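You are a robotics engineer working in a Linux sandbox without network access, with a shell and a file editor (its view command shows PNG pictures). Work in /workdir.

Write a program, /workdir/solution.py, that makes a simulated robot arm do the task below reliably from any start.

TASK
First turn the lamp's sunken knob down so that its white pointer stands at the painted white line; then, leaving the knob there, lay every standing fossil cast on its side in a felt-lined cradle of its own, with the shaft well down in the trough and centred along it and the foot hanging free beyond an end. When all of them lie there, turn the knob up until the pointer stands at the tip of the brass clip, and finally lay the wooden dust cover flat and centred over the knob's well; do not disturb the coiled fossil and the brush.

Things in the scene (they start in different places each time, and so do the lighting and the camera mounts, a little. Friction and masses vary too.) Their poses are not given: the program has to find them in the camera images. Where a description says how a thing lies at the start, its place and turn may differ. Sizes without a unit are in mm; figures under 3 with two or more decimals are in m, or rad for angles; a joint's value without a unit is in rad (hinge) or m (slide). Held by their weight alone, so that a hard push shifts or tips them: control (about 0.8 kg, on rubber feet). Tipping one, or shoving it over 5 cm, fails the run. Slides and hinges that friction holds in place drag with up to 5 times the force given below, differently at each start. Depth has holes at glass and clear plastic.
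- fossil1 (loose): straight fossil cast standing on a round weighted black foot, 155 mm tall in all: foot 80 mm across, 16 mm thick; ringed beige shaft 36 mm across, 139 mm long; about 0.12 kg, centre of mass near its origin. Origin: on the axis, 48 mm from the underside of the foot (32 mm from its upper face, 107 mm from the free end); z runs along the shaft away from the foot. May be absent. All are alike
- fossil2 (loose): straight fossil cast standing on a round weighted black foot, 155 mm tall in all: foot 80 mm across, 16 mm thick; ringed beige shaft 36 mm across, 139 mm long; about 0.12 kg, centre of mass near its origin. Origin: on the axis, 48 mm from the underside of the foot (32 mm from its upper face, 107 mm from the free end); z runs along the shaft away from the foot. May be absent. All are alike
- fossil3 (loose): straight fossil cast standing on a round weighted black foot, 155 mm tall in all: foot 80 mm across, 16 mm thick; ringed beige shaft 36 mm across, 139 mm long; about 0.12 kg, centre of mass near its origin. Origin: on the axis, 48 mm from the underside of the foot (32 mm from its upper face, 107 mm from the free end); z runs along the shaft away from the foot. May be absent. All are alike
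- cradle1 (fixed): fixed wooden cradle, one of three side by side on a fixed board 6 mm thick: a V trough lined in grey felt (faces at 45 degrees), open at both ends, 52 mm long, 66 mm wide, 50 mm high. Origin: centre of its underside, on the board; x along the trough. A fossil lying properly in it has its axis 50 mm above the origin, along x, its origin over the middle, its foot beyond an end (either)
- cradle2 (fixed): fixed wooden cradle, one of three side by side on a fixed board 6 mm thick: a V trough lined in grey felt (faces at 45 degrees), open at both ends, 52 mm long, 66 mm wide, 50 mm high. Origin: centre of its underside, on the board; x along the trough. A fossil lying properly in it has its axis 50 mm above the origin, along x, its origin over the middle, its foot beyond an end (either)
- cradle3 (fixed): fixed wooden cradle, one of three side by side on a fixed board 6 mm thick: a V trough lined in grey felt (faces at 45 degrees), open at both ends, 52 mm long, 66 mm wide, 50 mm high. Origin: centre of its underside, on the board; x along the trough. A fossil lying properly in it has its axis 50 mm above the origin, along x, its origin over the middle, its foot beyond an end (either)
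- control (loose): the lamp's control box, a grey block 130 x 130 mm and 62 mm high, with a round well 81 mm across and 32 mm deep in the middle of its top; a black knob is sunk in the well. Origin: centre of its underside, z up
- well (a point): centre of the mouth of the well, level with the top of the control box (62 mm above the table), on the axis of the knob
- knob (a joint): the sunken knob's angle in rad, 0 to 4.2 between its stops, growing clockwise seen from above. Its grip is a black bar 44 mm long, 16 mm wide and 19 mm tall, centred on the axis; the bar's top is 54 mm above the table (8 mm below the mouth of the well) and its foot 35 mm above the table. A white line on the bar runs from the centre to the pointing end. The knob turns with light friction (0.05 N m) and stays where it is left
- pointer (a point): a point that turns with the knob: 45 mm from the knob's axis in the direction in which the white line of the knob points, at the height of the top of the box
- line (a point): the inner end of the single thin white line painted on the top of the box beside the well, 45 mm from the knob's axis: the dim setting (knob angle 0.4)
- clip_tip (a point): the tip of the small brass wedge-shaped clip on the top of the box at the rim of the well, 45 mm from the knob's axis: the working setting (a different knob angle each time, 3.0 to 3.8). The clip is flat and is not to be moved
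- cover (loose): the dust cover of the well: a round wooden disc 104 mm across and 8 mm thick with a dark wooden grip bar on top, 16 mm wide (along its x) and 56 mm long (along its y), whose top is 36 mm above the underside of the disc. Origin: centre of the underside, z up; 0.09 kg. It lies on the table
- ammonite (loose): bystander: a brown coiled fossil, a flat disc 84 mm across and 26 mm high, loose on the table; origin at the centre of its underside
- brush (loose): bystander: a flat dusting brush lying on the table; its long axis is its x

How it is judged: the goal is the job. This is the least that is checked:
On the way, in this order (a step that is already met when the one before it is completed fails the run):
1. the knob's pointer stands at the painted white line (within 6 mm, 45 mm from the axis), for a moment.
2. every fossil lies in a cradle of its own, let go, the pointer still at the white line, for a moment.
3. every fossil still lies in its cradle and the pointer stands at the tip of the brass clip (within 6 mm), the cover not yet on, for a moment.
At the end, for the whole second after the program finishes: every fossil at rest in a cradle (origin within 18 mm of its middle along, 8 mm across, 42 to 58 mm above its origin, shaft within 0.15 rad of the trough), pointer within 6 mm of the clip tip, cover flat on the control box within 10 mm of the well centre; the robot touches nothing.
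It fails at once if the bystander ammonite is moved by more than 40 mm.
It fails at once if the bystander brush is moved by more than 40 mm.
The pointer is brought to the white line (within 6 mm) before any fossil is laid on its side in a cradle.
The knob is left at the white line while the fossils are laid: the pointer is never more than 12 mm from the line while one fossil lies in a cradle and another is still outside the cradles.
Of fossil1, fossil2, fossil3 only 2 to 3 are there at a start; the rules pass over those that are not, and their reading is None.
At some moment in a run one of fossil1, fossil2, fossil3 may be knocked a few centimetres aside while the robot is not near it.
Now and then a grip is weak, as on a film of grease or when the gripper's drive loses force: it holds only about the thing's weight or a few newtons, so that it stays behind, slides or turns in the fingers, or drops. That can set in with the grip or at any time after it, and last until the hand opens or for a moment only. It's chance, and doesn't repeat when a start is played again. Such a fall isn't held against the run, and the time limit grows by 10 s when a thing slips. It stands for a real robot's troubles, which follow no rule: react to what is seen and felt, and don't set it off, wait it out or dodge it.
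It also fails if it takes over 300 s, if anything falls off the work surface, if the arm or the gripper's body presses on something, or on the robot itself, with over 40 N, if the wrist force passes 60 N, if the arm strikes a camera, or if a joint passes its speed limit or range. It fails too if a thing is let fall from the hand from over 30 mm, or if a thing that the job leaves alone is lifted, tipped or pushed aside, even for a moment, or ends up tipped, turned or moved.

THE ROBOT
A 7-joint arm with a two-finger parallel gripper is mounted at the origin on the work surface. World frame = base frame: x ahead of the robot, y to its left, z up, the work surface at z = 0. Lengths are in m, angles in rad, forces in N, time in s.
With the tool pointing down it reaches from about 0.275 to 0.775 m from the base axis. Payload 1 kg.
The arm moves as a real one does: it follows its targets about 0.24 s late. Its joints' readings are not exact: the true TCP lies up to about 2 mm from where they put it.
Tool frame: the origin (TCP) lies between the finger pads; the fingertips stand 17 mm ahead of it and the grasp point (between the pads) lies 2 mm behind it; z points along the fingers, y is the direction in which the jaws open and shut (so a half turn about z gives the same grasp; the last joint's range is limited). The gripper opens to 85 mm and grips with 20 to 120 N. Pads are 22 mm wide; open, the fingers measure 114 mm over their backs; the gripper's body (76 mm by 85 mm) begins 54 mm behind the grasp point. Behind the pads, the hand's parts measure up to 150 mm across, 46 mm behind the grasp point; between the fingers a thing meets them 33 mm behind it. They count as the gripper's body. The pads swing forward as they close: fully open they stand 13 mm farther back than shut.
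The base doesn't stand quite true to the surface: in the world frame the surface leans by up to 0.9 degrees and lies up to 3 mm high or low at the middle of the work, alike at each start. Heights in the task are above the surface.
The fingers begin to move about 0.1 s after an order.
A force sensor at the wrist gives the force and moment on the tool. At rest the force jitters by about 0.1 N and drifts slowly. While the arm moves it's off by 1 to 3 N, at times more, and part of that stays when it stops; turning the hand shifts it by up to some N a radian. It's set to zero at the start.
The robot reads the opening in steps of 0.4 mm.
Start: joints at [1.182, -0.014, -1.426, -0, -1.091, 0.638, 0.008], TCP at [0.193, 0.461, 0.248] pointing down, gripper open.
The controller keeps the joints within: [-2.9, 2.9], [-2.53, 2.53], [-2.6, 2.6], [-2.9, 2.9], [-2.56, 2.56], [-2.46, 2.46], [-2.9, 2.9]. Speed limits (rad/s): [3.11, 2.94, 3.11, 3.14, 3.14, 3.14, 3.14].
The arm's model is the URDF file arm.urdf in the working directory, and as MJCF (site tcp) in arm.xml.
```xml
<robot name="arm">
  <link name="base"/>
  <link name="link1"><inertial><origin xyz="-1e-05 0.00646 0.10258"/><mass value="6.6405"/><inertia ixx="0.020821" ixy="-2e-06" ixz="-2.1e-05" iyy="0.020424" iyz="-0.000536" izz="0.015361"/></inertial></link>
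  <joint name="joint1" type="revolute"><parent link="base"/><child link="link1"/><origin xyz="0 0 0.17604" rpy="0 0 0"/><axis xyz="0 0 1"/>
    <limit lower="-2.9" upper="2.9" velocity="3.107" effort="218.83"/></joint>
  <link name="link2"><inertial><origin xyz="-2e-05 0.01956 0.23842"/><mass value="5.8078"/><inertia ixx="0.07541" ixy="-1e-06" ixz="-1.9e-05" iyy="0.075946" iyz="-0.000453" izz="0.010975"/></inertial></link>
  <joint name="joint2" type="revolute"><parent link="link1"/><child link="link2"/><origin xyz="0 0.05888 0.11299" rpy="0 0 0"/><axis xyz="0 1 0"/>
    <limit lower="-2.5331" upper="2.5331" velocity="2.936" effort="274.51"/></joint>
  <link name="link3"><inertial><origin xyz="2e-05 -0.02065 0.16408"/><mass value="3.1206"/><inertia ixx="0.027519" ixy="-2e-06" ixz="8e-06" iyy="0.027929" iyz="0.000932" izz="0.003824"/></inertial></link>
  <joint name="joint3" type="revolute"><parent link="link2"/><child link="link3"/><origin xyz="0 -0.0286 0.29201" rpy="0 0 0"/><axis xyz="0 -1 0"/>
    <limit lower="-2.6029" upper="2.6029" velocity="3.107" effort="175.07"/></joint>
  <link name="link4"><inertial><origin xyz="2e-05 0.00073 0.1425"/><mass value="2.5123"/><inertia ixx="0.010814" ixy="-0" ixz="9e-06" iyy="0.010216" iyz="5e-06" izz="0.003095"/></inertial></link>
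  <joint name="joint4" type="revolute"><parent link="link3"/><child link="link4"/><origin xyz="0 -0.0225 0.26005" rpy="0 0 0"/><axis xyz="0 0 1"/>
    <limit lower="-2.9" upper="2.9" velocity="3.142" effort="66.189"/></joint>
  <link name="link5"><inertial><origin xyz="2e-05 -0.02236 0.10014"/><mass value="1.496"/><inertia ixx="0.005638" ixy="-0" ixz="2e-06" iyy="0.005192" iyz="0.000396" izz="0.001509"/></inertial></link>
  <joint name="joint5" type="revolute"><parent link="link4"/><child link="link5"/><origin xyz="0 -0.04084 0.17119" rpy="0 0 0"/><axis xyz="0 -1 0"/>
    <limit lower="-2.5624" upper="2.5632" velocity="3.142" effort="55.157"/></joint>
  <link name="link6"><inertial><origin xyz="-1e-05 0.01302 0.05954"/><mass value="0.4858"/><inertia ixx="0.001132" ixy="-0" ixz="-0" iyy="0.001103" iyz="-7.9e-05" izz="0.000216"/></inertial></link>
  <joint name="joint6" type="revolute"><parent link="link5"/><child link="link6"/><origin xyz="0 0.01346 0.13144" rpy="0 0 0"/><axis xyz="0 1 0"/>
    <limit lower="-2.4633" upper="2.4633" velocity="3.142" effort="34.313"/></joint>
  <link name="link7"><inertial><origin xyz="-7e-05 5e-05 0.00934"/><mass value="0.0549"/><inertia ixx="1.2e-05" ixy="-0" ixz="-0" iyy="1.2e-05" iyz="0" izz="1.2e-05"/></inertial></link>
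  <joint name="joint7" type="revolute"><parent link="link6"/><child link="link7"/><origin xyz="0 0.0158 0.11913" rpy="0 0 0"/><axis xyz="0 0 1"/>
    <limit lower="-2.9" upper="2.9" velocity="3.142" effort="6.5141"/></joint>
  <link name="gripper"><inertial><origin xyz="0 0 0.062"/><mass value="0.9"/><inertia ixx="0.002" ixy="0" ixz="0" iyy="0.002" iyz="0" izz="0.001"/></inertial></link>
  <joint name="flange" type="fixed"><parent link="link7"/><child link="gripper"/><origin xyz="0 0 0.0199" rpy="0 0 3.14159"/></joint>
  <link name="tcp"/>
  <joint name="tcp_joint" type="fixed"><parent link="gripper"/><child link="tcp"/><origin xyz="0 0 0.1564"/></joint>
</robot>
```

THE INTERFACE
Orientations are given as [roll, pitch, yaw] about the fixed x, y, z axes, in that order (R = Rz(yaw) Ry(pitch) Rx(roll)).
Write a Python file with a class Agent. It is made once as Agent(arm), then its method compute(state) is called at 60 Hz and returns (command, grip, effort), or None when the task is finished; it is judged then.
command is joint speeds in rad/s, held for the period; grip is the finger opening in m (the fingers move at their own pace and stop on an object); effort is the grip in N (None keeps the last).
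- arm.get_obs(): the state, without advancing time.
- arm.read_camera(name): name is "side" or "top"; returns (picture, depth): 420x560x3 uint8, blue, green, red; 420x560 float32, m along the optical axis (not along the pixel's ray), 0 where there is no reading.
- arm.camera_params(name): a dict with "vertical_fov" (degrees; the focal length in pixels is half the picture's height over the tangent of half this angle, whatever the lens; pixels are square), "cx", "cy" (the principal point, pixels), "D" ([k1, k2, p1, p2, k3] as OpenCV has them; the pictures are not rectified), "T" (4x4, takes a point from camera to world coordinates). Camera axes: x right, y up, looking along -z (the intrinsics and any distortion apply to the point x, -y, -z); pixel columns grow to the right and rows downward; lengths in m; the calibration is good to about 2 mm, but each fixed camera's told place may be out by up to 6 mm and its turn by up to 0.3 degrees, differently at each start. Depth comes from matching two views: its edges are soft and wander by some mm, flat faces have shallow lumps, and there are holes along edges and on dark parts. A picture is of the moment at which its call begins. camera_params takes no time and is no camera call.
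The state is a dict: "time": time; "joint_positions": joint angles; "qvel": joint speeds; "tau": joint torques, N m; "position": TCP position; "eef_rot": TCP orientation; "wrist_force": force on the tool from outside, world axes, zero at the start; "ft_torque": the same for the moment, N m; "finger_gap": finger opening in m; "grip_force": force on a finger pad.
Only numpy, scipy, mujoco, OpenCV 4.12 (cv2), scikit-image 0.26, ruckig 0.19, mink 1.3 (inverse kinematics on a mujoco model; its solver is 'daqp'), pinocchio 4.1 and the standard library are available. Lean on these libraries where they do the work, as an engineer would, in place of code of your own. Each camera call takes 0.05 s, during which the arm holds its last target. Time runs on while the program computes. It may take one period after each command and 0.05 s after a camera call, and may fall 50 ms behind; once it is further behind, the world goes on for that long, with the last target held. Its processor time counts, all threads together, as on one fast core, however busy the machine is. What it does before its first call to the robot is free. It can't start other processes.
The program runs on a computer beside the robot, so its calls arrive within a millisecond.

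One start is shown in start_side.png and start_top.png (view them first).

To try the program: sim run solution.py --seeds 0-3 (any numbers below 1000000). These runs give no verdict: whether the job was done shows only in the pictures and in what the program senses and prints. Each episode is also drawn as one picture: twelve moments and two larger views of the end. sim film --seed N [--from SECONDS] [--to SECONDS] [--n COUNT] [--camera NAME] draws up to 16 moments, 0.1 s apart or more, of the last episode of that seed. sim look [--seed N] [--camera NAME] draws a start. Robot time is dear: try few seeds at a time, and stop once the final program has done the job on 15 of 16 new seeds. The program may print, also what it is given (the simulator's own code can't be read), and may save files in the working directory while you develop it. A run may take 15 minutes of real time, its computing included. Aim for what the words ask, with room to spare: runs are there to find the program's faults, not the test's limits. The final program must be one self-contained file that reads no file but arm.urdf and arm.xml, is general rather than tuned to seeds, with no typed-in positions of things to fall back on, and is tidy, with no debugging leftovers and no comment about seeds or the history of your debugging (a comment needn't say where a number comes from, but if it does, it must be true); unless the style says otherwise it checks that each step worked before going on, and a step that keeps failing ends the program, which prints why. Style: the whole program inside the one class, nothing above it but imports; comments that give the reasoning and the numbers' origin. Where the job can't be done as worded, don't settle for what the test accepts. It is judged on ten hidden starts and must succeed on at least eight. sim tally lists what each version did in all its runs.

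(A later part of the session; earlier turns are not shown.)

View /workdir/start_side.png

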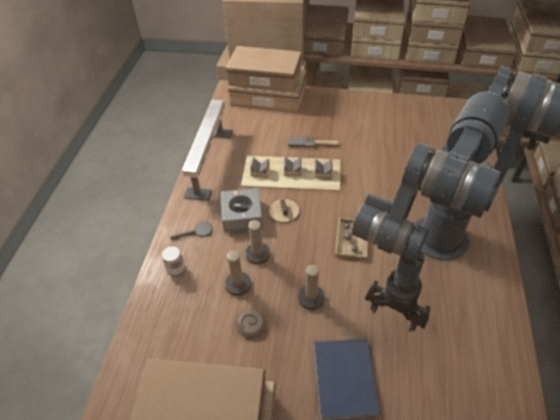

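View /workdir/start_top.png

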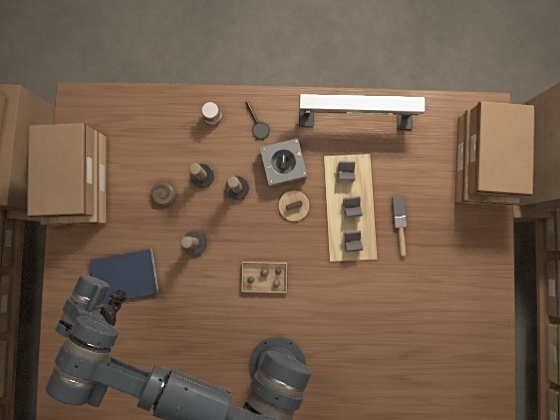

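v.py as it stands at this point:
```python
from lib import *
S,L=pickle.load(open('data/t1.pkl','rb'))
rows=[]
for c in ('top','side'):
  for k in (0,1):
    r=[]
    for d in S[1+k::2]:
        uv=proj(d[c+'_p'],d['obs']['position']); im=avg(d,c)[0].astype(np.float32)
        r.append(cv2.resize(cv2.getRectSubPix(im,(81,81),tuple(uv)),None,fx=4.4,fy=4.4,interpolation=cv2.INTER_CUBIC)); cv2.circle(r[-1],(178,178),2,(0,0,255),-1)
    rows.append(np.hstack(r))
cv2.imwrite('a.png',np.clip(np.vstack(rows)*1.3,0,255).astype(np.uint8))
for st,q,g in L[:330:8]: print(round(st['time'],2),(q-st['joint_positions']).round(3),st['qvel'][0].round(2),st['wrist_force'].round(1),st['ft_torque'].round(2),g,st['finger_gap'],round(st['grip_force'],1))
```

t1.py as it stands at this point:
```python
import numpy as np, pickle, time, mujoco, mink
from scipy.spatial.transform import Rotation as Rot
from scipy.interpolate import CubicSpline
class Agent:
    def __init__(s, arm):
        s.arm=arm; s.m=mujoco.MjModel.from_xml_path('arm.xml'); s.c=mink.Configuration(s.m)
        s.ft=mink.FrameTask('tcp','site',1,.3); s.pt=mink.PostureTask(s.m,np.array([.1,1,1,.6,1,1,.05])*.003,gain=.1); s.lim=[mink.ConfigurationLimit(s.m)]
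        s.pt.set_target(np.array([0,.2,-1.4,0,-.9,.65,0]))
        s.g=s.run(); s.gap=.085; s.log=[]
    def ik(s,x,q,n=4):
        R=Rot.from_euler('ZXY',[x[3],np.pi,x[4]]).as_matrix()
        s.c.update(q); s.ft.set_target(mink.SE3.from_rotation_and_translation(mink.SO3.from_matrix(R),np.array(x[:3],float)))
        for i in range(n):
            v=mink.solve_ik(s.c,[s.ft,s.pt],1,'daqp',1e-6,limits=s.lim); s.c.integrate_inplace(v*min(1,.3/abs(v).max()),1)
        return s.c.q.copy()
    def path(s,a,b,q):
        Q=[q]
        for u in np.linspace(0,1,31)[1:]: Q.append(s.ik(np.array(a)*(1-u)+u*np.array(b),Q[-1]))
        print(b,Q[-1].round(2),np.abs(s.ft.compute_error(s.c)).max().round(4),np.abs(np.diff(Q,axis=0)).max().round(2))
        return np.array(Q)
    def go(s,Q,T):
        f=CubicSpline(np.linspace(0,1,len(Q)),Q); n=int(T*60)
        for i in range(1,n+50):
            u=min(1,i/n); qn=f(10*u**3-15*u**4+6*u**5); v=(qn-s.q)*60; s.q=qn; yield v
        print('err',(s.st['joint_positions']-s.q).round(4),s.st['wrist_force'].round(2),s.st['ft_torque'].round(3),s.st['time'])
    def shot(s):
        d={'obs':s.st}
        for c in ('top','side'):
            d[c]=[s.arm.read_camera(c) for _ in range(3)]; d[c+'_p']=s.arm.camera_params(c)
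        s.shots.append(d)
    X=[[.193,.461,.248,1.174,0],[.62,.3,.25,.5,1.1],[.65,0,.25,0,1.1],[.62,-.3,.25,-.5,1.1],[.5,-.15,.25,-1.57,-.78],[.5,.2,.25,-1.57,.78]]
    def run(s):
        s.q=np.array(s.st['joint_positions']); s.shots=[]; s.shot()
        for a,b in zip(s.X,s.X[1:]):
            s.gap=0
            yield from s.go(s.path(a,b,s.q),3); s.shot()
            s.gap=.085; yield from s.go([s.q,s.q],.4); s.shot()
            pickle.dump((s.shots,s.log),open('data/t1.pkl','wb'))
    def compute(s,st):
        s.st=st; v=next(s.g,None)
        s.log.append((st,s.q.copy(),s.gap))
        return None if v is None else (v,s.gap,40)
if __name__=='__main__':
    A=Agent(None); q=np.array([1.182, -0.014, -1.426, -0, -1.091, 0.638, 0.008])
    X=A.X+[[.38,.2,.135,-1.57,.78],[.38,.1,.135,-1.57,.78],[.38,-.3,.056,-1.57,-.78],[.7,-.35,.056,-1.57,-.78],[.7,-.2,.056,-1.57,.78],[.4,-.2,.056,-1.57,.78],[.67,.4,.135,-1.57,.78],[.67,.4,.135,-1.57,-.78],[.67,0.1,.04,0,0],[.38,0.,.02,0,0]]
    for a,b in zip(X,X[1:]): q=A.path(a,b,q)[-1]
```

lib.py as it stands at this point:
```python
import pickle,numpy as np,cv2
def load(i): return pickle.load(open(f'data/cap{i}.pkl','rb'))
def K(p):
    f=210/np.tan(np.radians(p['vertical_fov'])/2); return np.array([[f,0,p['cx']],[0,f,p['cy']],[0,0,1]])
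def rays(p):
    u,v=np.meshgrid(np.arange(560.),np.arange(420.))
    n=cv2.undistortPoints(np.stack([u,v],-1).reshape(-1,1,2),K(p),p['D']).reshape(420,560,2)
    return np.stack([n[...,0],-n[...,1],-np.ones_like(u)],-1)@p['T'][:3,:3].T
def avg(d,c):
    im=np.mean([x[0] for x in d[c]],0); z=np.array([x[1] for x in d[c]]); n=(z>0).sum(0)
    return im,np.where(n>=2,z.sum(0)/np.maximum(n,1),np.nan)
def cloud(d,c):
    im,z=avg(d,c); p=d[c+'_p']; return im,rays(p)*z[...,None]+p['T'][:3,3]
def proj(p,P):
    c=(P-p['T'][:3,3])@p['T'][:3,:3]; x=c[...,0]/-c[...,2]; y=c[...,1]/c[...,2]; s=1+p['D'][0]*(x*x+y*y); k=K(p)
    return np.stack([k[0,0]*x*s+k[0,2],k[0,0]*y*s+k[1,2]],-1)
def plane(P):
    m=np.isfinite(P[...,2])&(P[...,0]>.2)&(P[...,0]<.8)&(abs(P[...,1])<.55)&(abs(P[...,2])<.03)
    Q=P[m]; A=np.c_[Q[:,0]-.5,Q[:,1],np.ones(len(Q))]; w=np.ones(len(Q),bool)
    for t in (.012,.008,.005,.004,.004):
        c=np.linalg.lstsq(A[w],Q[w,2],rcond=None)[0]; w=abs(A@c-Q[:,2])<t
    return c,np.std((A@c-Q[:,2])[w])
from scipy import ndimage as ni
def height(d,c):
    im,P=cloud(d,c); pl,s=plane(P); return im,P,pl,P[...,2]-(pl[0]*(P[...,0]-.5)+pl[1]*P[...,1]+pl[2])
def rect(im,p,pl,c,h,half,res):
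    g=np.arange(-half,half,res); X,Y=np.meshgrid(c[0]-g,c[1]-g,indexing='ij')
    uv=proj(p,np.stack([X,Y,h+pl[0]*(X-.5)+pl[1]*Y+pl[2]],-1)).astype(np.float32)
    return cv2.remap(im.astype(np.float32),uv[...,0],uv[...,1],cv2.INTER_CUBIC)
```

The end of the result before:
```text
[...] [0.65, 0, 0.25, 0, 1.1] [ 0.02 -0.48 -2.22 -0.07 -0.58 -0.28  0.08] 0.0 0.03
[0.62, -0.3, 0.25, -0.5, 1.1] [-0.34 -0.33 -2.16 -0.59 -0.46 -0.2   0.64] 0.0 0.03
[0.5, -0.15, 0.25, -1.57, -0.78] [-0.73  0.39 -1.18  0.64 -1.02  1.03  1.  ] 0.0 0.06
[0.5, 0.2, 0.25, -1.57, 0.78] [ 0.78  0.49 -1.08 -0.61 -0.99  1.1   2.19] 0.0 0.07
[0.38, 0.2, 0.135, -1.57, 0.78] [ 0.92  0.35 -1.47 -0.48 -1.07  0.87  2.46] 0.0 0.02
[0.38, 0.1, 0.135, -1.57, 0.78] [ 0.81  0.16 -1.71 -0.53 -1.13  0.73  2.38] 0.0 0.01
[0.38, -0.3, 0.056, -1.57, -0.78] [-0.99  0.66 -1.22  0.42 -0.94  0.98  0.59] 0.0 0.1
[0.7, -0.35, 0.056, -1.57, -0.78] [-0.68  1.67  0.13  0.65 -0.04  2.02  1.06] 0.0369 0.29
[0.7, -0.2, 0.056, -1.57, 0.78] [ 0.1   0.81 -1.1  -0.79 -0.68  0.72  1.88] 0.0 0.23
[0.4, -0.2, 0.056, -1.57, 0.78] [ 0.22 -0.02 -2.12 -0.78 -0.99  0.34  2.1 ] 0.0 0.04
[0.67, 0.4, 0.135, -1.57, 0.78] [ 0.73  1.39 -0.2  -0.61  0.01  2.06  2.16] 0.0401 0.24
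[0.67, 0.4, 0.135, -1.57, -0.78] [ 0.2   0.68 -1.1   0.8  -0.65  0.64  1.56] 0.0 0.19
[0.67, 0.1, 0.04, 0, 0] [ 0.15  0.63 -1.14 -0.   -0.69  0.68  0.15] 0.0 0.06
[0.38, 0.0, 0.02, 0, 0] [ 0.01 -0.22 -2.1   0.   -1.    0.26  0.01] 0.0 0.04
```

```bash
cd /workdir; sim run t1.py --seeds 0 | tail -22;  python3 v.py
```

View /workdir/a.png

```text
seed 0: stopped at 17.27 s: the program stopped with an error, or used up its computing time (17.27 s, 0.07 s of it while the program computed)
  peaks (forces smoothed over 0.04 s; joint_speed as a share of its limit): {'wrist_N': 0.36, 'joint_speed': 0.18}
  printed:
    Traceback (most recent call last):
      File "/workdir/t1.py", line 40, in compute
        s.st=st; v=next(s.g,None)
                   ~~~~^^^^^^^^^^
      File "/workdir/t1.py", line 38, in run
        pickle.dump((s.shots,s.log),open('data/t1.pkl','wb'))
        ~~~~~~~~~~~^^^^^^^^^^^^^^^^^^^^^^^^^^^^^^^^^^^^^^^^^^
    OSError: [Errno 27] File too large
    [0.62, 0.3, 0.25, 0.5, 1.1] [ 0.36 -0.33 -2.12  0.47 -0.51 -0.23 -0.52] 0.0 0.1
    err [ 0.0001 -0.0005  0.0008 -0.0002  0.0001  0.     -0.    ] [ 0.5  -2.56  4.44] [-0.211  0.41  -0.07 ] 4.1167
    err [ 0.     -0.0005  0.0007 -0.0001  0.0001  0.     -0.    ] [ 0.45 -2.5   4.45] [-0.21   0.396 -0.078] 5.6333
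    [0.65, 0, 0.25, 0, 1.1] [ 0.02 -0.48 -2.22 -0.07 -0.58 -0.28  0.08] 0.0 0.03
    err [ 0.     -0.0005  0.0007 -0.      0.0001 -0.0001 -0.    ] [ 1.62 -3.79  4.45] [-0.012  0.425 -0.154] 9.8167
    err [ 0.     -0.0005  0.0008 -0.0001  0.0001  0.     -0.    ] [ 1.55 -3.83  4.57] [ 0.001  0.41  -0.131] 11.3333
    [0.62, -0.3, 0.25, -0.5, 1.1] [-0.34 -0.33 -2.16 -0.59 -0.46 -0.2   0.64] 0.0 0.03
    err [ 0.0001 -0.0005  0.0007 -0.      0.0001  0.     -0.    ] [ 1.77 -5.04  4.51] [ 0.176  0.365 -0.149] 15.45
    err [-0.     -0.0004  0.0008 -0.      0.0001  0.     -0.    ] [ 1.71 -5.15  4.4 ] [ 0.18   0.334 -0.159] 16.9667
seed 0 drawn, picture: /workdir/pics/film_18_0.png
1 run
Traceback (most recent call last):
  File "/workdir/v.py", line 2, in <module>
    S,L=pickle.load(open('data/t1.pkl','rb'))
        ~~~~~~~~~~~^^^^^^^^^^^^^^^^^^^^^^^^^^
_pickle.UnpicklingError: pickle data was truncated
```

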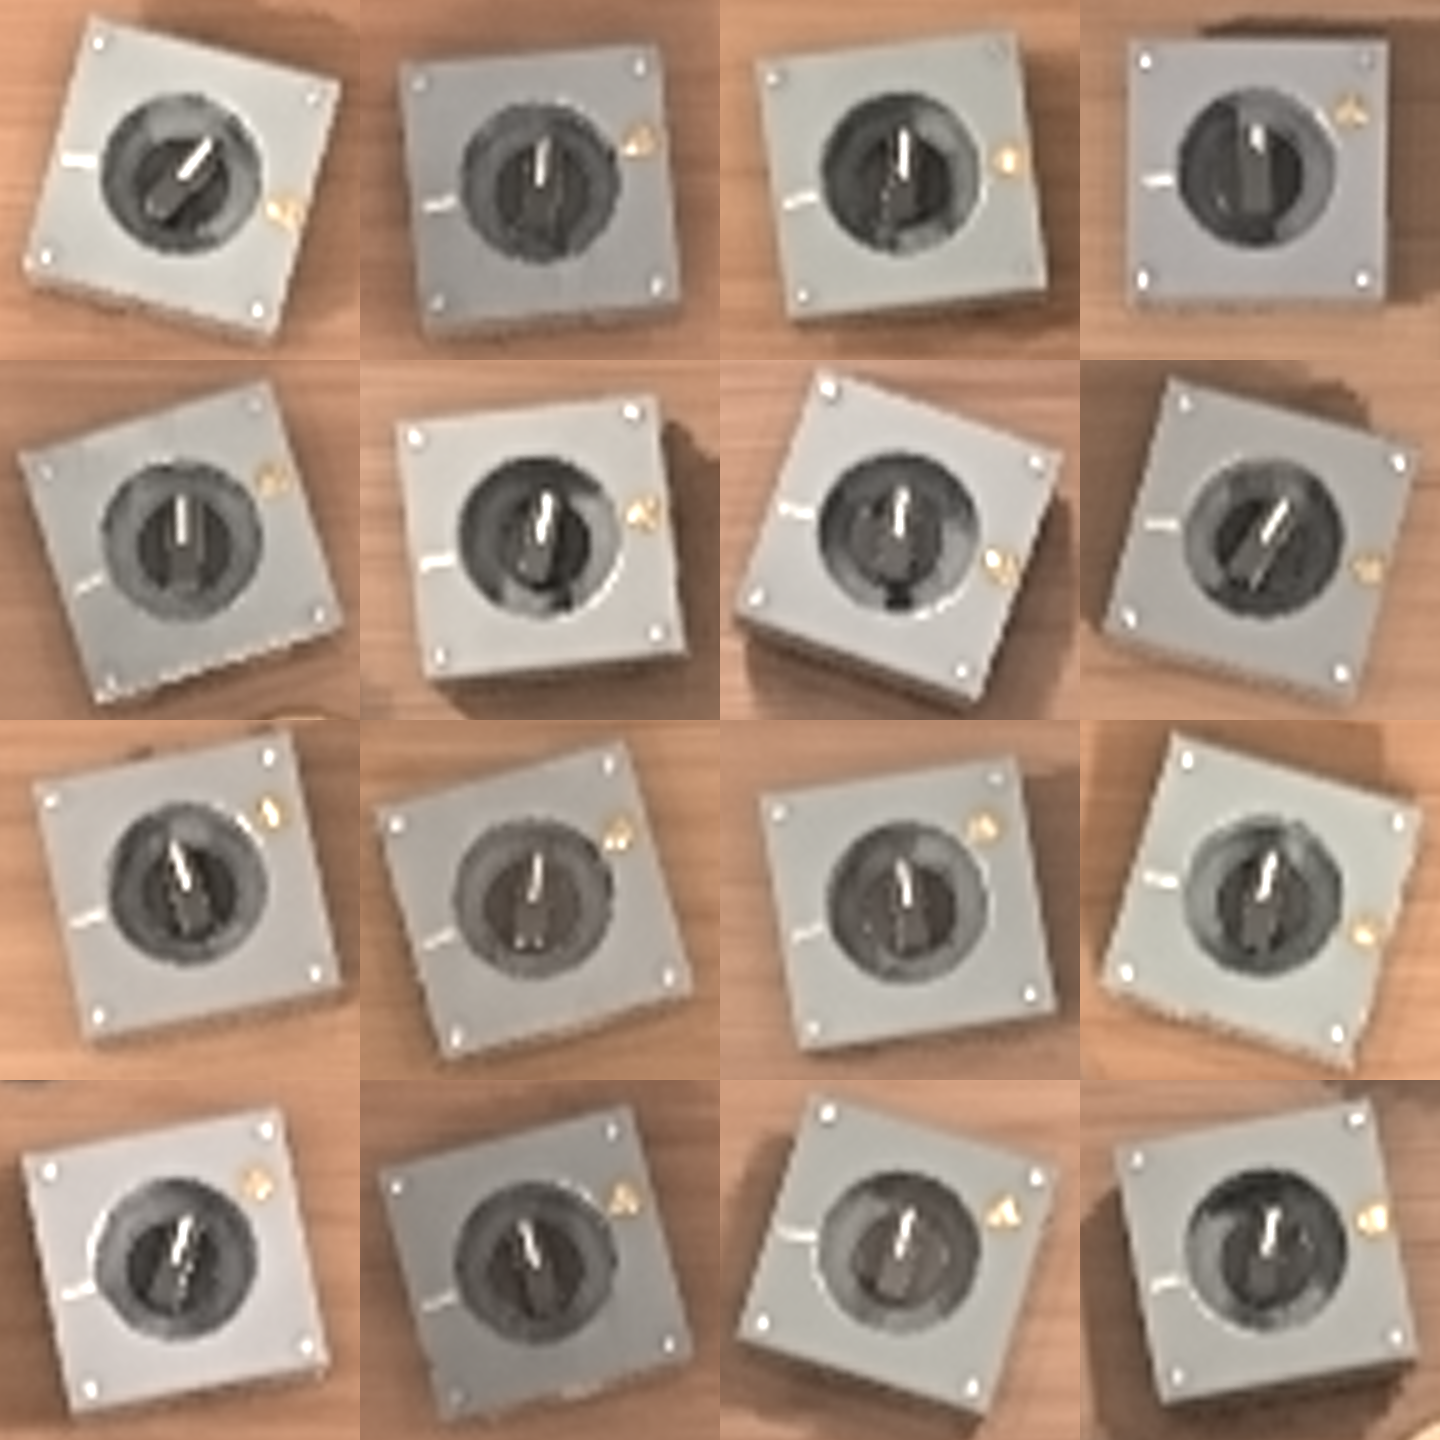

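```bash
cd /workdir; sed -i "s|        s.shots.append(d)|        s.shots.append(0); pickle.dump(d,open('data/t1_%d.pkl'%len(s.shots),'wb'))|; s|pickle.dump((s.shots,s.log)|pickle.dump((0,s.log)|" t1.py; sed -i "s|^rows=\[\]|rows=[]; S=[pickle.load(open(f'data/t1_{i}.pkl','rb')) for i in range(1,12)]|" v.py; sim run t1.py --seeds 0 | head -3;  python3 v.py
```

View /workdir/a.png

```text
seed 0: ran (29.77 s)
  peaks (forces smoothed over 0.04 s; joint_speed as a share of its limit): {'wrist_N': 0.51, 'joint_speed': 0.38}
  printed:
0.0 [-0. -0. -0. -0.  0. -0. -0.] -0.0 [0. 0. 0.] [-0. -0. -0.] 0 0.085306 0.0
0.43 [-0.001 -0.002 -0.002 -0.     0.001 -0.001 -0.   ] 0.0 [-0.  -0.  -0.1] [-0.01 -0.   -0.01] 0 0.081832 0.0
0.57 [-0.007 -0.01  -0.01  -0.     0.004 -0.004 -0.002] -0.0 [-0.1 -0.1 -0.2] [-0.01  0.01  0.  ] 0 0.064076 0.0
0.7 [-0.018 -0.026 -0.027 -0.     0.012 -0.013 -0.005] -0.04 [-0.8  0.  -0.1] [-0.01  0.03  0.  ] 0 0.044004 0.0
0.83 [-0.032 -0.043 -0.045  0.     0.017 -0.023 -0.008] -0.09 [-1.   0.   0.3] [ 0.01  0.03 -0.01] 0 0.022774 0.0
0.97 [-0.048 -0.059 -0.062  0.001  0.022 -0.038 -0.013] -0.16 [-1.  -0.2 -0.7] [-0.01  0.01  0.  ] 0 0.002316 0.0
1.1 [-0.067 -0.075 -0.079  0.003  0.025 -0.057 -0.018] -0.23 [-0.2  0.2 -0.1] [-0.03  0.05 -0.  ] 0 0.0 0.0
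1.23 [-0.086 -0.087 -0.093  0.008  0.027 -0.077 -0.024] -0.3 [-0.1  0.5  0.2] [-0.05  0.05 -0.01] 0 0.0 0.0
1.37 [-0.104 -0.094 -0.103  0.014  0.03  -0.097 -0.031] -0.38 [-0.1  2.  -0.2] [-0.07  0.06 -0.01] 0 0.0 0.0
1.5 [-0.12  -0.095 -0.11   0.021  0.035 -0.114 -0.037] -0.45 [0.7 1.3 1. ] [-0.1   0.09  0.  ] 0 0.0 0.0
1.63 [-0.131 -0.09  -0.113  0.03   0.044 -0.127 -0.043] -0.51 [ 0.8 -0.1  2.6] [-0.14  0.09 -0.01] 0 0.0 0.0
1.77 [-0.136 -0.077 -0.111  0.039  0.055 -0.135 -0.048] -0.55 [0.3 1.6 0.8] [-0.18  0.12 -0.01] 0 0.0 0.0
1.9 [-0.135 -0.059 -0.106  0.047  0.067 -0.138 -0.051] -0.56 [ 1.5 -1.1  2.2] [-0.21  0.15 -0.02] 0 0.0 0.0
2.03 [-0.126 -0.036 -0.097  0.055  0.08  -0.137 -0.054] -0.55 [ 2.3 -0.3  2.8] [-0.23  0.2  -0.03] 0 0.0 0.0
2.17 [-0.112 -0.012 -0.084  0.061  0.09  -0.132 -0.056] -0.5 [ 0.4 -1.1  2.3] [-0.26  0.23 -0.03] 0 0.0 0.0
2.3 [-0.096  0.01  -0.069  0.067  0.097 -0.122 -0.059] -0.44 [ 1.2 -0.1  4.2] [-0.25  0.26 -0.04] 0 0.0 0.0
2.43 [-0.078  0.031 -0.053  0.074  0.099 -0.108 -0.064] -0.37 [ 1.7 -1.3  2.1] [-0.26  0.31 -0.05] 0 0.0 0.0
2.57 [-0.062  0.048 -0.039  0.082  0.094 -0.091 -0.072] -0.3 [ 1.3 -2.3  4.6] [-0.25  0.31 -0.08] 0 0.0 0.0
2.7 [-0.048  0.052 -0.026  0.092  0.084 -0.072 -0.083] -0.24 [ 0.9 -1.4  3. ] [-0.25  0.37 -0.07] 0 0.0 0.0
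2.83 [-0.036  0.049 -0.017  0.099  0.07  -0.051 -0.092] -0.19 [ 1.3 -1.6  4.1] [-0.24  0.37 -0.08] 0 0.0 0.0
2.97 [-0.026  0.04  -0.011  0.094  0.053 -0.033 -0.088] -0.14 [ 1.3 -2.1  4.8] [-0.23  0.39 -0.08] 0 0.0 0.0
3.1 [-0.015  0.029 -0.006  0.071  0.034 -0.018 -0.067] -0.1 [ 1.4 -1.8  4.6] [-0.22  0.4  -0.08] 0 0.0 0.0
3.23 [-0.007  0.019 -0.002  0.039  0.017 -0.008 -0.037] -0.05 [ 1.1 -3.   4.4] [-0.22  0.4  -0.09] 0 0.0 0.0
3.37 [-0.003  0.01  -0.001  0.016  0.007 -0.003 -0.015] -0.02 [ 0.5 -3.2  4.4] [-0.22  0.4  -0.08] 0 0.0 0.0
3.5 [-0.001  0.004 -0.001  0.007  0.003 -0.001 -0.006] -0.01 [ 0.5 -2.2  4.4] [-0.21  0.41 -0.07] 0 0.0 0.0
3.63 [-0.001  0.002 -0.001  0.003  0.001 -0.    -0.002] -0.0 [ 0.3 -2.6  4.1] [-0.21  0.43 -0.07] 0 0.0 0.0
3.77 [-0.     0.001 -0.001  0.001  0.    -0.    -0.001] -0.0 [ 0.5 -2.5  4.3] [-0.23  0.42 -0.06] 0 0.0 0.0
3.9 [-0.     0.001 -0.001  0.     0.    -0.    -0.   ] 0.0 [ 0.6 -2.7  4.2] [-0.23  0.41 -0.07] 0 0.0 0.0
4.03 [-0.     0.001 -0.001  0.    -0.    -0.    -0.   ] 0.0 [ 0.3 -2.4  4.5] [-0.21  0.42 -0.08] 0 0.0 0.0
4.47 [-0.     0.    -0.001  0.    -0.    -0.     0.   ] 0.0 [ 0.5 -2.4  4.3] [-0.23  0.41 -0.07] 0.085 0.0 0.0
4.6 [ 0.     0.    -0.001  0.    -0.    -0.     0.   ] -0.0 [ 0.5 -2.4  4.4] [-0.21  0.41 -0.07] 0.085 0.010808 0.0
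4.73 [-0.     0.    -0.001  0.    -0.    -0.     0.   ] -0.0 [ 0.4 -2.6  4.4] [-0.22  0.41 -0.07] 0.085 0.03088 0.0
4.87 [-0.     0.    -0.001  0.    -0.    -0.     0.   ] 0.0 [ 0.4 -2.5  4.5] [-0.21  0.41 -0.08] 0.085 0.050566 0.0
5.0 [-0.     0.    -0.001  0.    -0.    -0.     0.   ] 0.0 [ 0.4 -2.4  4.4] [-0.21  0.42 -0.06] 0.085 0.069866 0.0
5.13 [-0.     0.    -0.001  0.    -0.    -0.     0.   ] -0.0 [ 0.4 -2.5  4.4] [-0.2   0.41 -0.06] 0.085 0.08492 0.0
5.27 [-0.     0.    -0.001  0.    -0.    -0.     0.   ] -0.0 [ 0.5 -2.5  4.4] [-0.2   0.4  -0.07] 0.085 0.08492 0.0
5.4 [-0.     0.    -0.001  0.    -0.    -0.     0.   ] 0.0 [ 0.4 -2.4  4.3] [-0.21  0.41 -0.07] 0.085 0.08492 0.0
5.53 [-0.     0.    -0.001  0.    -0.    -0.     0.   ] -0.0 [ 0.5 -2.5  4.3] [-0.21  0.39 -0.07] 0.085 0.08492 0.0
5.97 [-0.     0.    -0.001  0.    -0.    -0.     0.   ] 0.0 [ 0.4 -2.6  4.5] [-0.21  0.4  -0.06] 0 0.08492 0.0
6.1 [-0.001 -0.    -0.001 -0.002  0.     0.     0.002] -0.0 [ 0.5 -2.4  4.5] [-0.2   0.4  -0.06] 0 0.0772 0.0
6.23 [-0.002 -0.004 -0.004 -0.009  0.     0.     0.01 ] -0.01 [ 0.4 -2.6  4.7] [-0.2   0.4  -0.07] 0 0.058672 0.0
6.37 [-0.005 -0.011 -0.008 -0.023  0.     0.     0.021] -0.01 [ 0.6 -2.5  4.6] [-0.2   0.4  -0.07] 0 0.038214 0.0
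```

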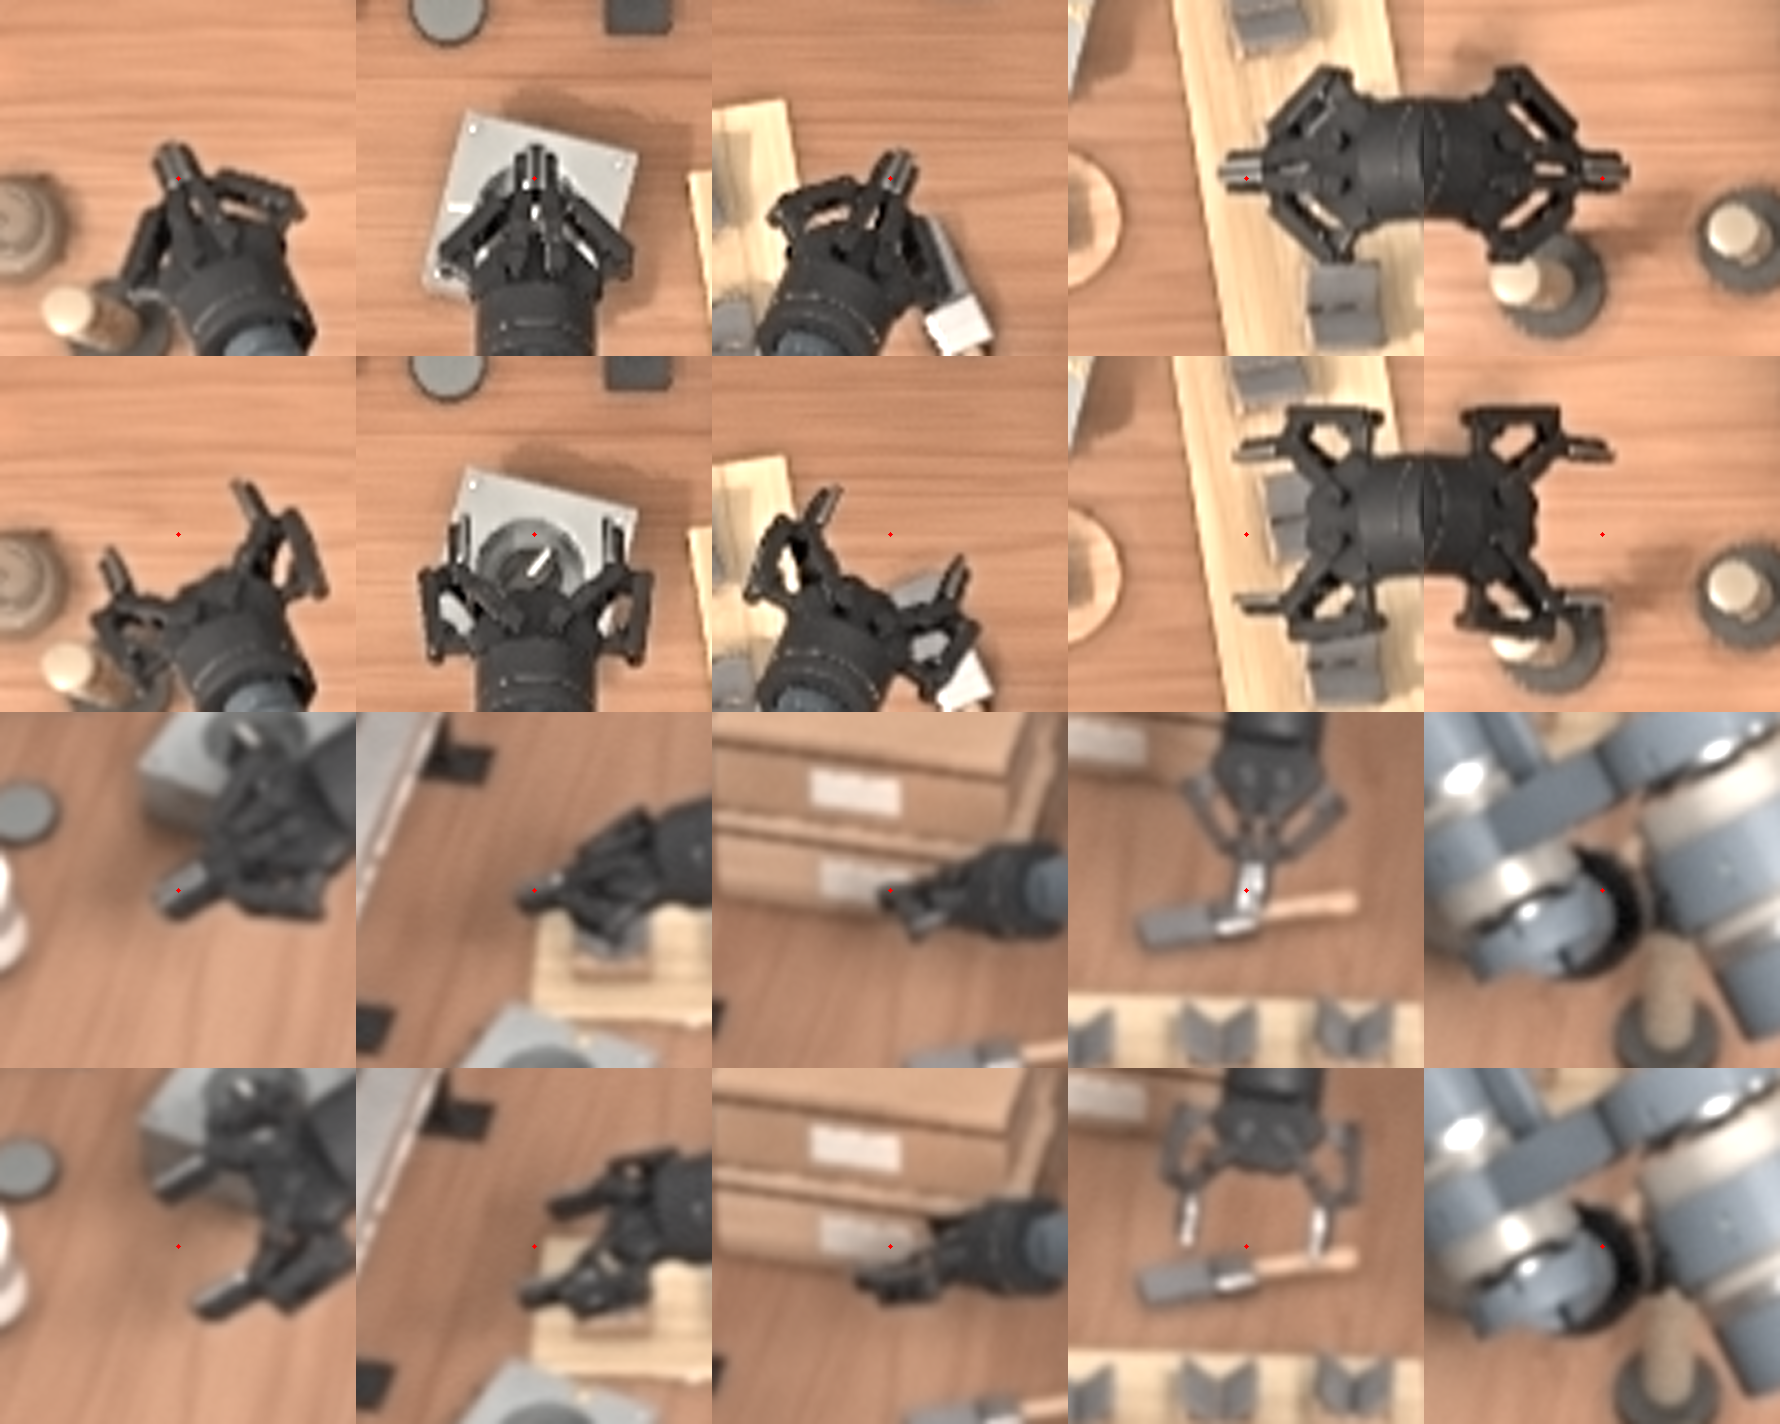

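```bash
cd /workdir; cat > v.py <<'E'
from lib import *
T=[];S=[]
for i in (0,1,5,6,9,12):
    d=load(i); im,P,pl,h=height(d,'top')
    m=(h>.035)&(h<.06)&(P[...,0]>.3)&(P[...,0]<.8)&(P[...,1]>-.45)&(P[...,1]<-.13)
    c=np.median(P[m],0); c[0]=P[m][:,0].mean()
    r=rect(im,d['top_p'],pl,c,.056,.2,.0006)[:,190:470]
    T.append(r); w=r[...,2]-r[...,0]; S.append(np.repeat(w[...,None],3,2)*2)
cv2.imwrite('a.png',np.clip(1.2*np.vstack([np.hstack(T),np.hstack(S)]),0,255).astype(np.uint8))
E
python3 v.py
```

View /workdir/a.png

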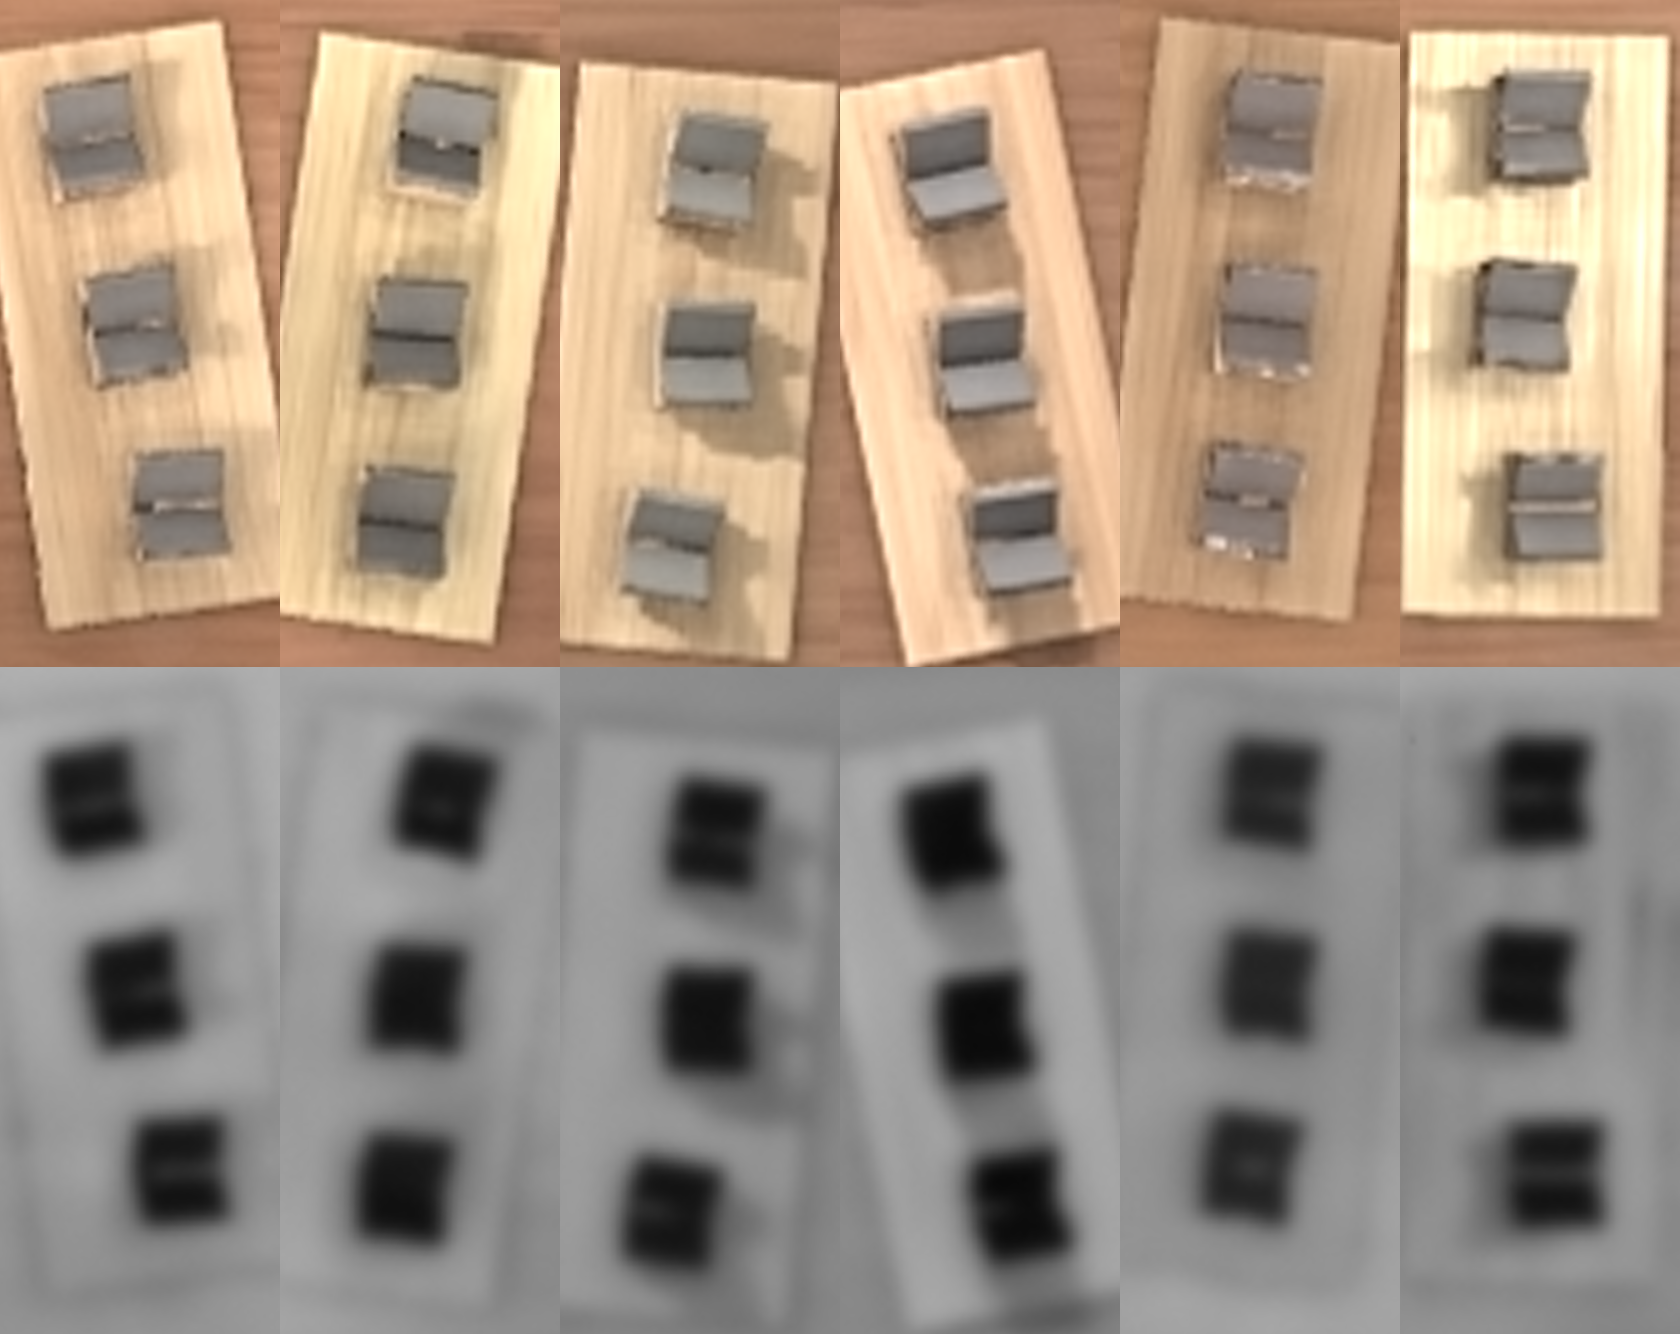

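```bash
cd /workdir; cat > solution.py <<'E'
import itertools
from collections import deque
from types import SimpleNamespace as Record

import cv2
import mink
import mujoco
import numpy as np
import ruckig
from scipy import ndimage, optimize
from scipy.interpolate import PchipInterpolator
from scipy.spatial import cKDTree
from scipy.spatial.transform import Rotation


class Agent:
    """Dims the lamp, cradles the fossils, turns the lamp up and covers the well.

    The job is one generator that yields joint speeds. Each step looks, plans against a
    collision model, moves under a force guard and looks again to see that it worked.

    Everything is in the table frame: the base frame levelled so that the surface is z = 0.
    A hand pose is (x, y, z, yaw, tilt). The jaws always open horizontally; yaw is the
    heading of the tool's x axis and tilt swings the fingers from straight down towards it.
    """

    class Failure(Exception):
        """A step cannot be done; the message says why."""

    DT = 1 / 60
    UP = np.array([0.0, 0.0, 1.0])

    # Sizes from the task description. A fossil's are along its axis from its origin.
    FOOT_R, FOOT_UNDER, FOOT_OVER = 0.040, -0.048, -0.032
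    SHAFT_R, SHAFT_END = 0.018, 0.107
    BOARD, CRADLE_TOP, CRADLE_HALF = 0.006, 0.056, (0.026, 0.033)
    BOX_HALF, BOX_TOP, WELL_R, KNOB_TOP = 0.065, 0.062, 0.0405, 0.054
    COVER_R, COVER_DISC, COVER_TOP, COVER_BAR_HALF = 0.052, 0.008, 0.036, (0.028, 0.008)
    BAR_WIDTH = 0.016                  # of both the knob's and the cover's bar
    KNOB_DIM, KNOB_RANGE = 0.4, 4.2
    FINGERTIP = 0.017

    # Weights on blue, green and red. Red minus blue tells grey and black things from
    # wood and changes little in a shadow.
    GREY = np.array([1.0, 0.0, -1.0])
    DARK = np.array([-1.0, -1.0, -1.0]) / 3

    # Elbow up, with the wrist's bend shared between its two pitch joints.
    POSTURE = np.array([0.0, 0.2, -1.4, 0.0, -0.9, 0.65, 0.0])
    JOINT_LIMIT = np.array([2.9, 2.53, 2.6, 2.9, 2.56, 2.46, 2.9]) - 0.08
    JOINT_SPEED = 1.5                  # about half of the limits
    TRAVEL_HEIGHT = 0.22               # the empty hand clears a standing fossil (0.155)

    # Ways to hold a fossil: the angle between hand and shaft, and the distance from the
    # free end. At 45 degrees the hand leans equally at pick-up and at the cradle. Each
    # distance keeps the free end off the palm and the pads beyond the cradle's end.
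    GRIPS = [(np.radians(a), s) for a, s in ((45, 0.022), (60, 0.028), (75, 0.045),
                                              (90, 0.050), (105, 0.040))]

    def __init__(self, arm):
        self.arm = arm
        self.spec = mujoco.MjSpec.from_file("arm.xml")
        self.mount(np.eye(4))
        self.cameras = [self.open_camera(name) for name in ("top", "side")]
        self.random = np.random.default_rng(0)
        self.forces = deque(maxlen=5)
        self.state = self.q = None
        self.gap, self.effort = 0.085, 40.0
        self.well = self.cover = None
        self.cradles, self.fossils, self.clutter = [], [], []
        self.job = self.run()

    def compute(self, state):
        self.state = state
        self.forces.append(state["wrist_force"])
        try:
            return next(self.job), self.gap, self.effort
        except StopIteration:
            self.say("done")
        except self.Failure as why:
            self.say(f"giving up: {why}")
        return None

    def say(self, text):
        print(f"[{self.state['time']:5.1f} s] {text}")

    # ------------------------------------------------------------------ the job

    def run(self):
        self.q = np.array(self.state["joint_positions"])
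        home = self.pose_of(self.q)
        # The start pose leaves both views of the work free; so does its mirror image.
        self.lookouts = [home, home * [1, -1, 1, -1, 1]]
        views = self.look(4)
        self.level(views)
        self.survey(views)
        yield from self.touch_table()
        yield from self.calibrate(views)
        self.survey(views)
        self.say(f"{self.fossil_count} fossils, well at {self.well.centre.round(3)}")
        yield from self.set_knob("line")
        yield from self.cradle_fossils()
        yield from self.set_knob("clip")
        yield from self.cover_well()

    def touch_table(self):
        """Finds the true height of the surface: the cameras' may be 6 mm out."""
        x, y = self.free_spot(np.array([0.5, 0.1]))
        above = np.array([x, y, self.FINGERTIP + 0.011, np.arctan2(y, x), 0.0])
        self.gap = 0.0
        yield from self.travel(above)
        yield from self.settle()
        if (yield from self.shift([0, 0, -0.024], speed=0.005, guard=3.0)):
            raise self.Failure("did not feel the table where the cameras see it")
        self.base[2, 3] -= self.contact[2] - self.FINGERTIP
        self.say(f"table felt {1000 * (self.contact[2] - self.FINGERTIP):+.1f} mm from where it was seen")
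        self.mount(self.base)
        yield from self.shift([0, 0, 0.03])

    def calibrate(self, empty_views):
        """Shows the fingers to the cameras and slides each camera's pose until they match.

        The told poses may be 10 mm out at the table, and the well leaves 8 mm around the
        fingers. The three poses span the work and face different ways, so that both x and y
        come from the fingers' long, symmetric edges.
        """
        self.gap = 0.085
        shots = []
        for x, y, yaw, tilt in ((0.62, 0.28, 0.5, 1.05), (0.55, 0.05, 1.57, 0.9),
                                (0.62, -0.25, -0.5, 1.05)):
            yield from self.travel(np.array([x, y, self.TRAVEL_HEIGHT, yaw, tilt]))
            yield from self.settle()
            shots.append((self.look(2), self.pad_corners()))
        for i, empty in enumerate(empty_views):
            self.register(empty, [(views[i], pads) for views, pads in shots])

    def set_knob(self, mark):
        """Turns the knob until the camera shows its pointer at the mark."""
        for attempt in range(5):
            if attempt or mark == "line":
                yield from self.observe()
            dial = self.read_dial(self.views[0])
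            turn = dial.pointer - getattr(dial, mark)
            self.say(f"pointer is {45 * abs(turn):.1f} mm from the {mark}")
            # 6 mm at 45 mm is 0.133 rad. The jaws set the angle more exactly than the camera
            # reads it, so a reading that survives a second turn is given a little more room.
            if abs(turn) < (0.06 if attempt < 2 else 0.09):
                return
            if attempt < 4:
                yield from self.turn_knob(dial.heading, turn)
        raise self.Failure(f"the knob would not come to the {mark}")

    def turn_knob(self, heading, turn):
        """Grips the bar, which points along heading, and turns it anticlockwise by turn."""
        x, y = self.well.centre
        bearing = np.arctan2(y, x)
        # Of the two equal grips, take the one that centres the sweep in the last joint's range.
        yaw = heading + np.pi * np.round((bearing - turn / 2 - heading) / np.pi)
        end = np.clip(yaw + turn, bearing - 2.6, bearing + 2.6)
        # A 32 mm opening leaves 8 mm to the bar and 8 mm to the well's wall. The fingertips
        # go 13 mm down the 19 mm bar.
        grip = np.array([x, y, self.KNOB_TOP - 0.013 + self.FINGERTIP, yaw, 0.0])
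        self.gap = 0.032
        yield from self.travel(grip + [0, 0, 0.035, 0, 0])
        yield from self.settle()
        if not (yield from self.move(grip, speed=0.015, guard=6.0)):
            self.say("the fingers met something on the way into the well")
        elif (yield from self.close(self.BAR_WIDTH, 30.0)):
            grip[3] = end
            yield from self.move(grip, spin=0.8)
            yield from self.settle()
        yield from self.open(0.030)
        yield from self.shift([0, 0, 0.04], speed=0.06)

    def cradle_fossils(self):
        for _ in range(self.fossil_count + 7):
            loose = [f for f in self.fossils if self.cradle_of(f) is None]
            if not loose:
                return
            yield from self.cradle_one(loose)
            yield from self.observe()
        if any(self.cradle_of(f) is None for f in self.fossils):
            raise self.Failure("the fossils would not all stay in their cradles")

    def cradle_one(self, loose):
        """One try at one fossil. Whatever goes wrong, it ends with the hand empty."""
        # Nearest to the cradles first, so that no fossil is carried over another.
        row = np.mean([c.centre for c in self.cradles], axis=0)
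        loose = sorted(loose, key=lambda f: np.linalg.norm(f.origin[:2] - row))
        plan = next(filter(None, map(self.plan_pick, loose)), None)
        if plan is None:
            raise self.Failure("no clear way to take a fossil to a free cradle")
        fossil = plan.fossil
        self.say(f"taking the fossil at {fossil.origin.round(3)}, axis {fossil.axis.round(2)}")
        self.gap = plan.gap
        yield from self.follow_all(plan.reach)
        yield from self.settle()
        if self.has_moved(fossil):
            self.say("it has moved since it was seen")
            return
        gripped = yield from self.move(plan.pose, speed=0.05, guard=8.0)
        gripped = gripped and (yield from self.close(2 * self.SHAFT_R, 60.0))
        if not gripped:
            self.say("missed the shaft")
            yield from self.let_go(plan.gap)
            return
        self.fossils = [f for f in self.fossils if f is not fossil]
        yield from self.lay(plan.hold, plan.put)

    def lay(self, hold, put):
        """Carries the held fossil to its cradle, or back to the table if it keeps slipping."""
        for attempt in range(6):
            yield from self.follow_all(put.carry, holding=2 * self.SHAFT_R)
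            yield from self.settle()
            if not self.holds(2 * self.SHAFT_R):
                break
            seen = self.see_hold(hold)
            if seen is hold:
                if (yield from self.lower(put.pose, put.slack)):
                    yield from self.let_go(put.gap)
                    return
                if not self.holds(2 * self.SHAFT_R):
                    break
                self.say("it touched down too early")
                yield from self.shift([0, 0, 0.1])
                yield from self.settle()
                seen = self.see_hold(hold)
            else:
                self.say("it has slipped in the fingers")
            # A small slip is allowed for. After a large or a second one the grip is not to
            # be trusted, and the fossil is stood on the table to be gripped afresh.
            small = attempt == 0 and abs(seen.angle - hold.angle) < 0.35
            hold = seen
            put = small and self.plan_put(self.q, hold, self.cradle_goals())
            put = put or self.plan_put(self.q, hold, self.table_goals())
            if not put:
                raise self.Failure("no clear way to put the slipped fossil down")
        else:
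            raise self.Failure("the fossil keeps slipping and could not be put down")
        self.say("the fossil has slipped out of the hand")
        yield from self.wait(1.0)

    def cover_well(self):
        for attempt in range(6):
            if self.cover is None:
                raise self.Failure("cannot see the cover")
            miss = np.linalg.norm(self.cover.origin - [*self.well.centre, self.BOX_TOP])
            self.say(f"cover is {1000 * miss:.1f} mm from its place")
            if miss < 0.005:
                return
            if attempt < 5:
                yield from self.move_cover()
                yield from self.observe(covered=True)
        raise self.Failure("the cover would not come to lie over the well")

    def move_cover(self):
        cover = self.cover
        # The fingertips stop 5 mm above the disc.
        reach = self.COVER_DISC + 0.005 + self.FINGERTIP
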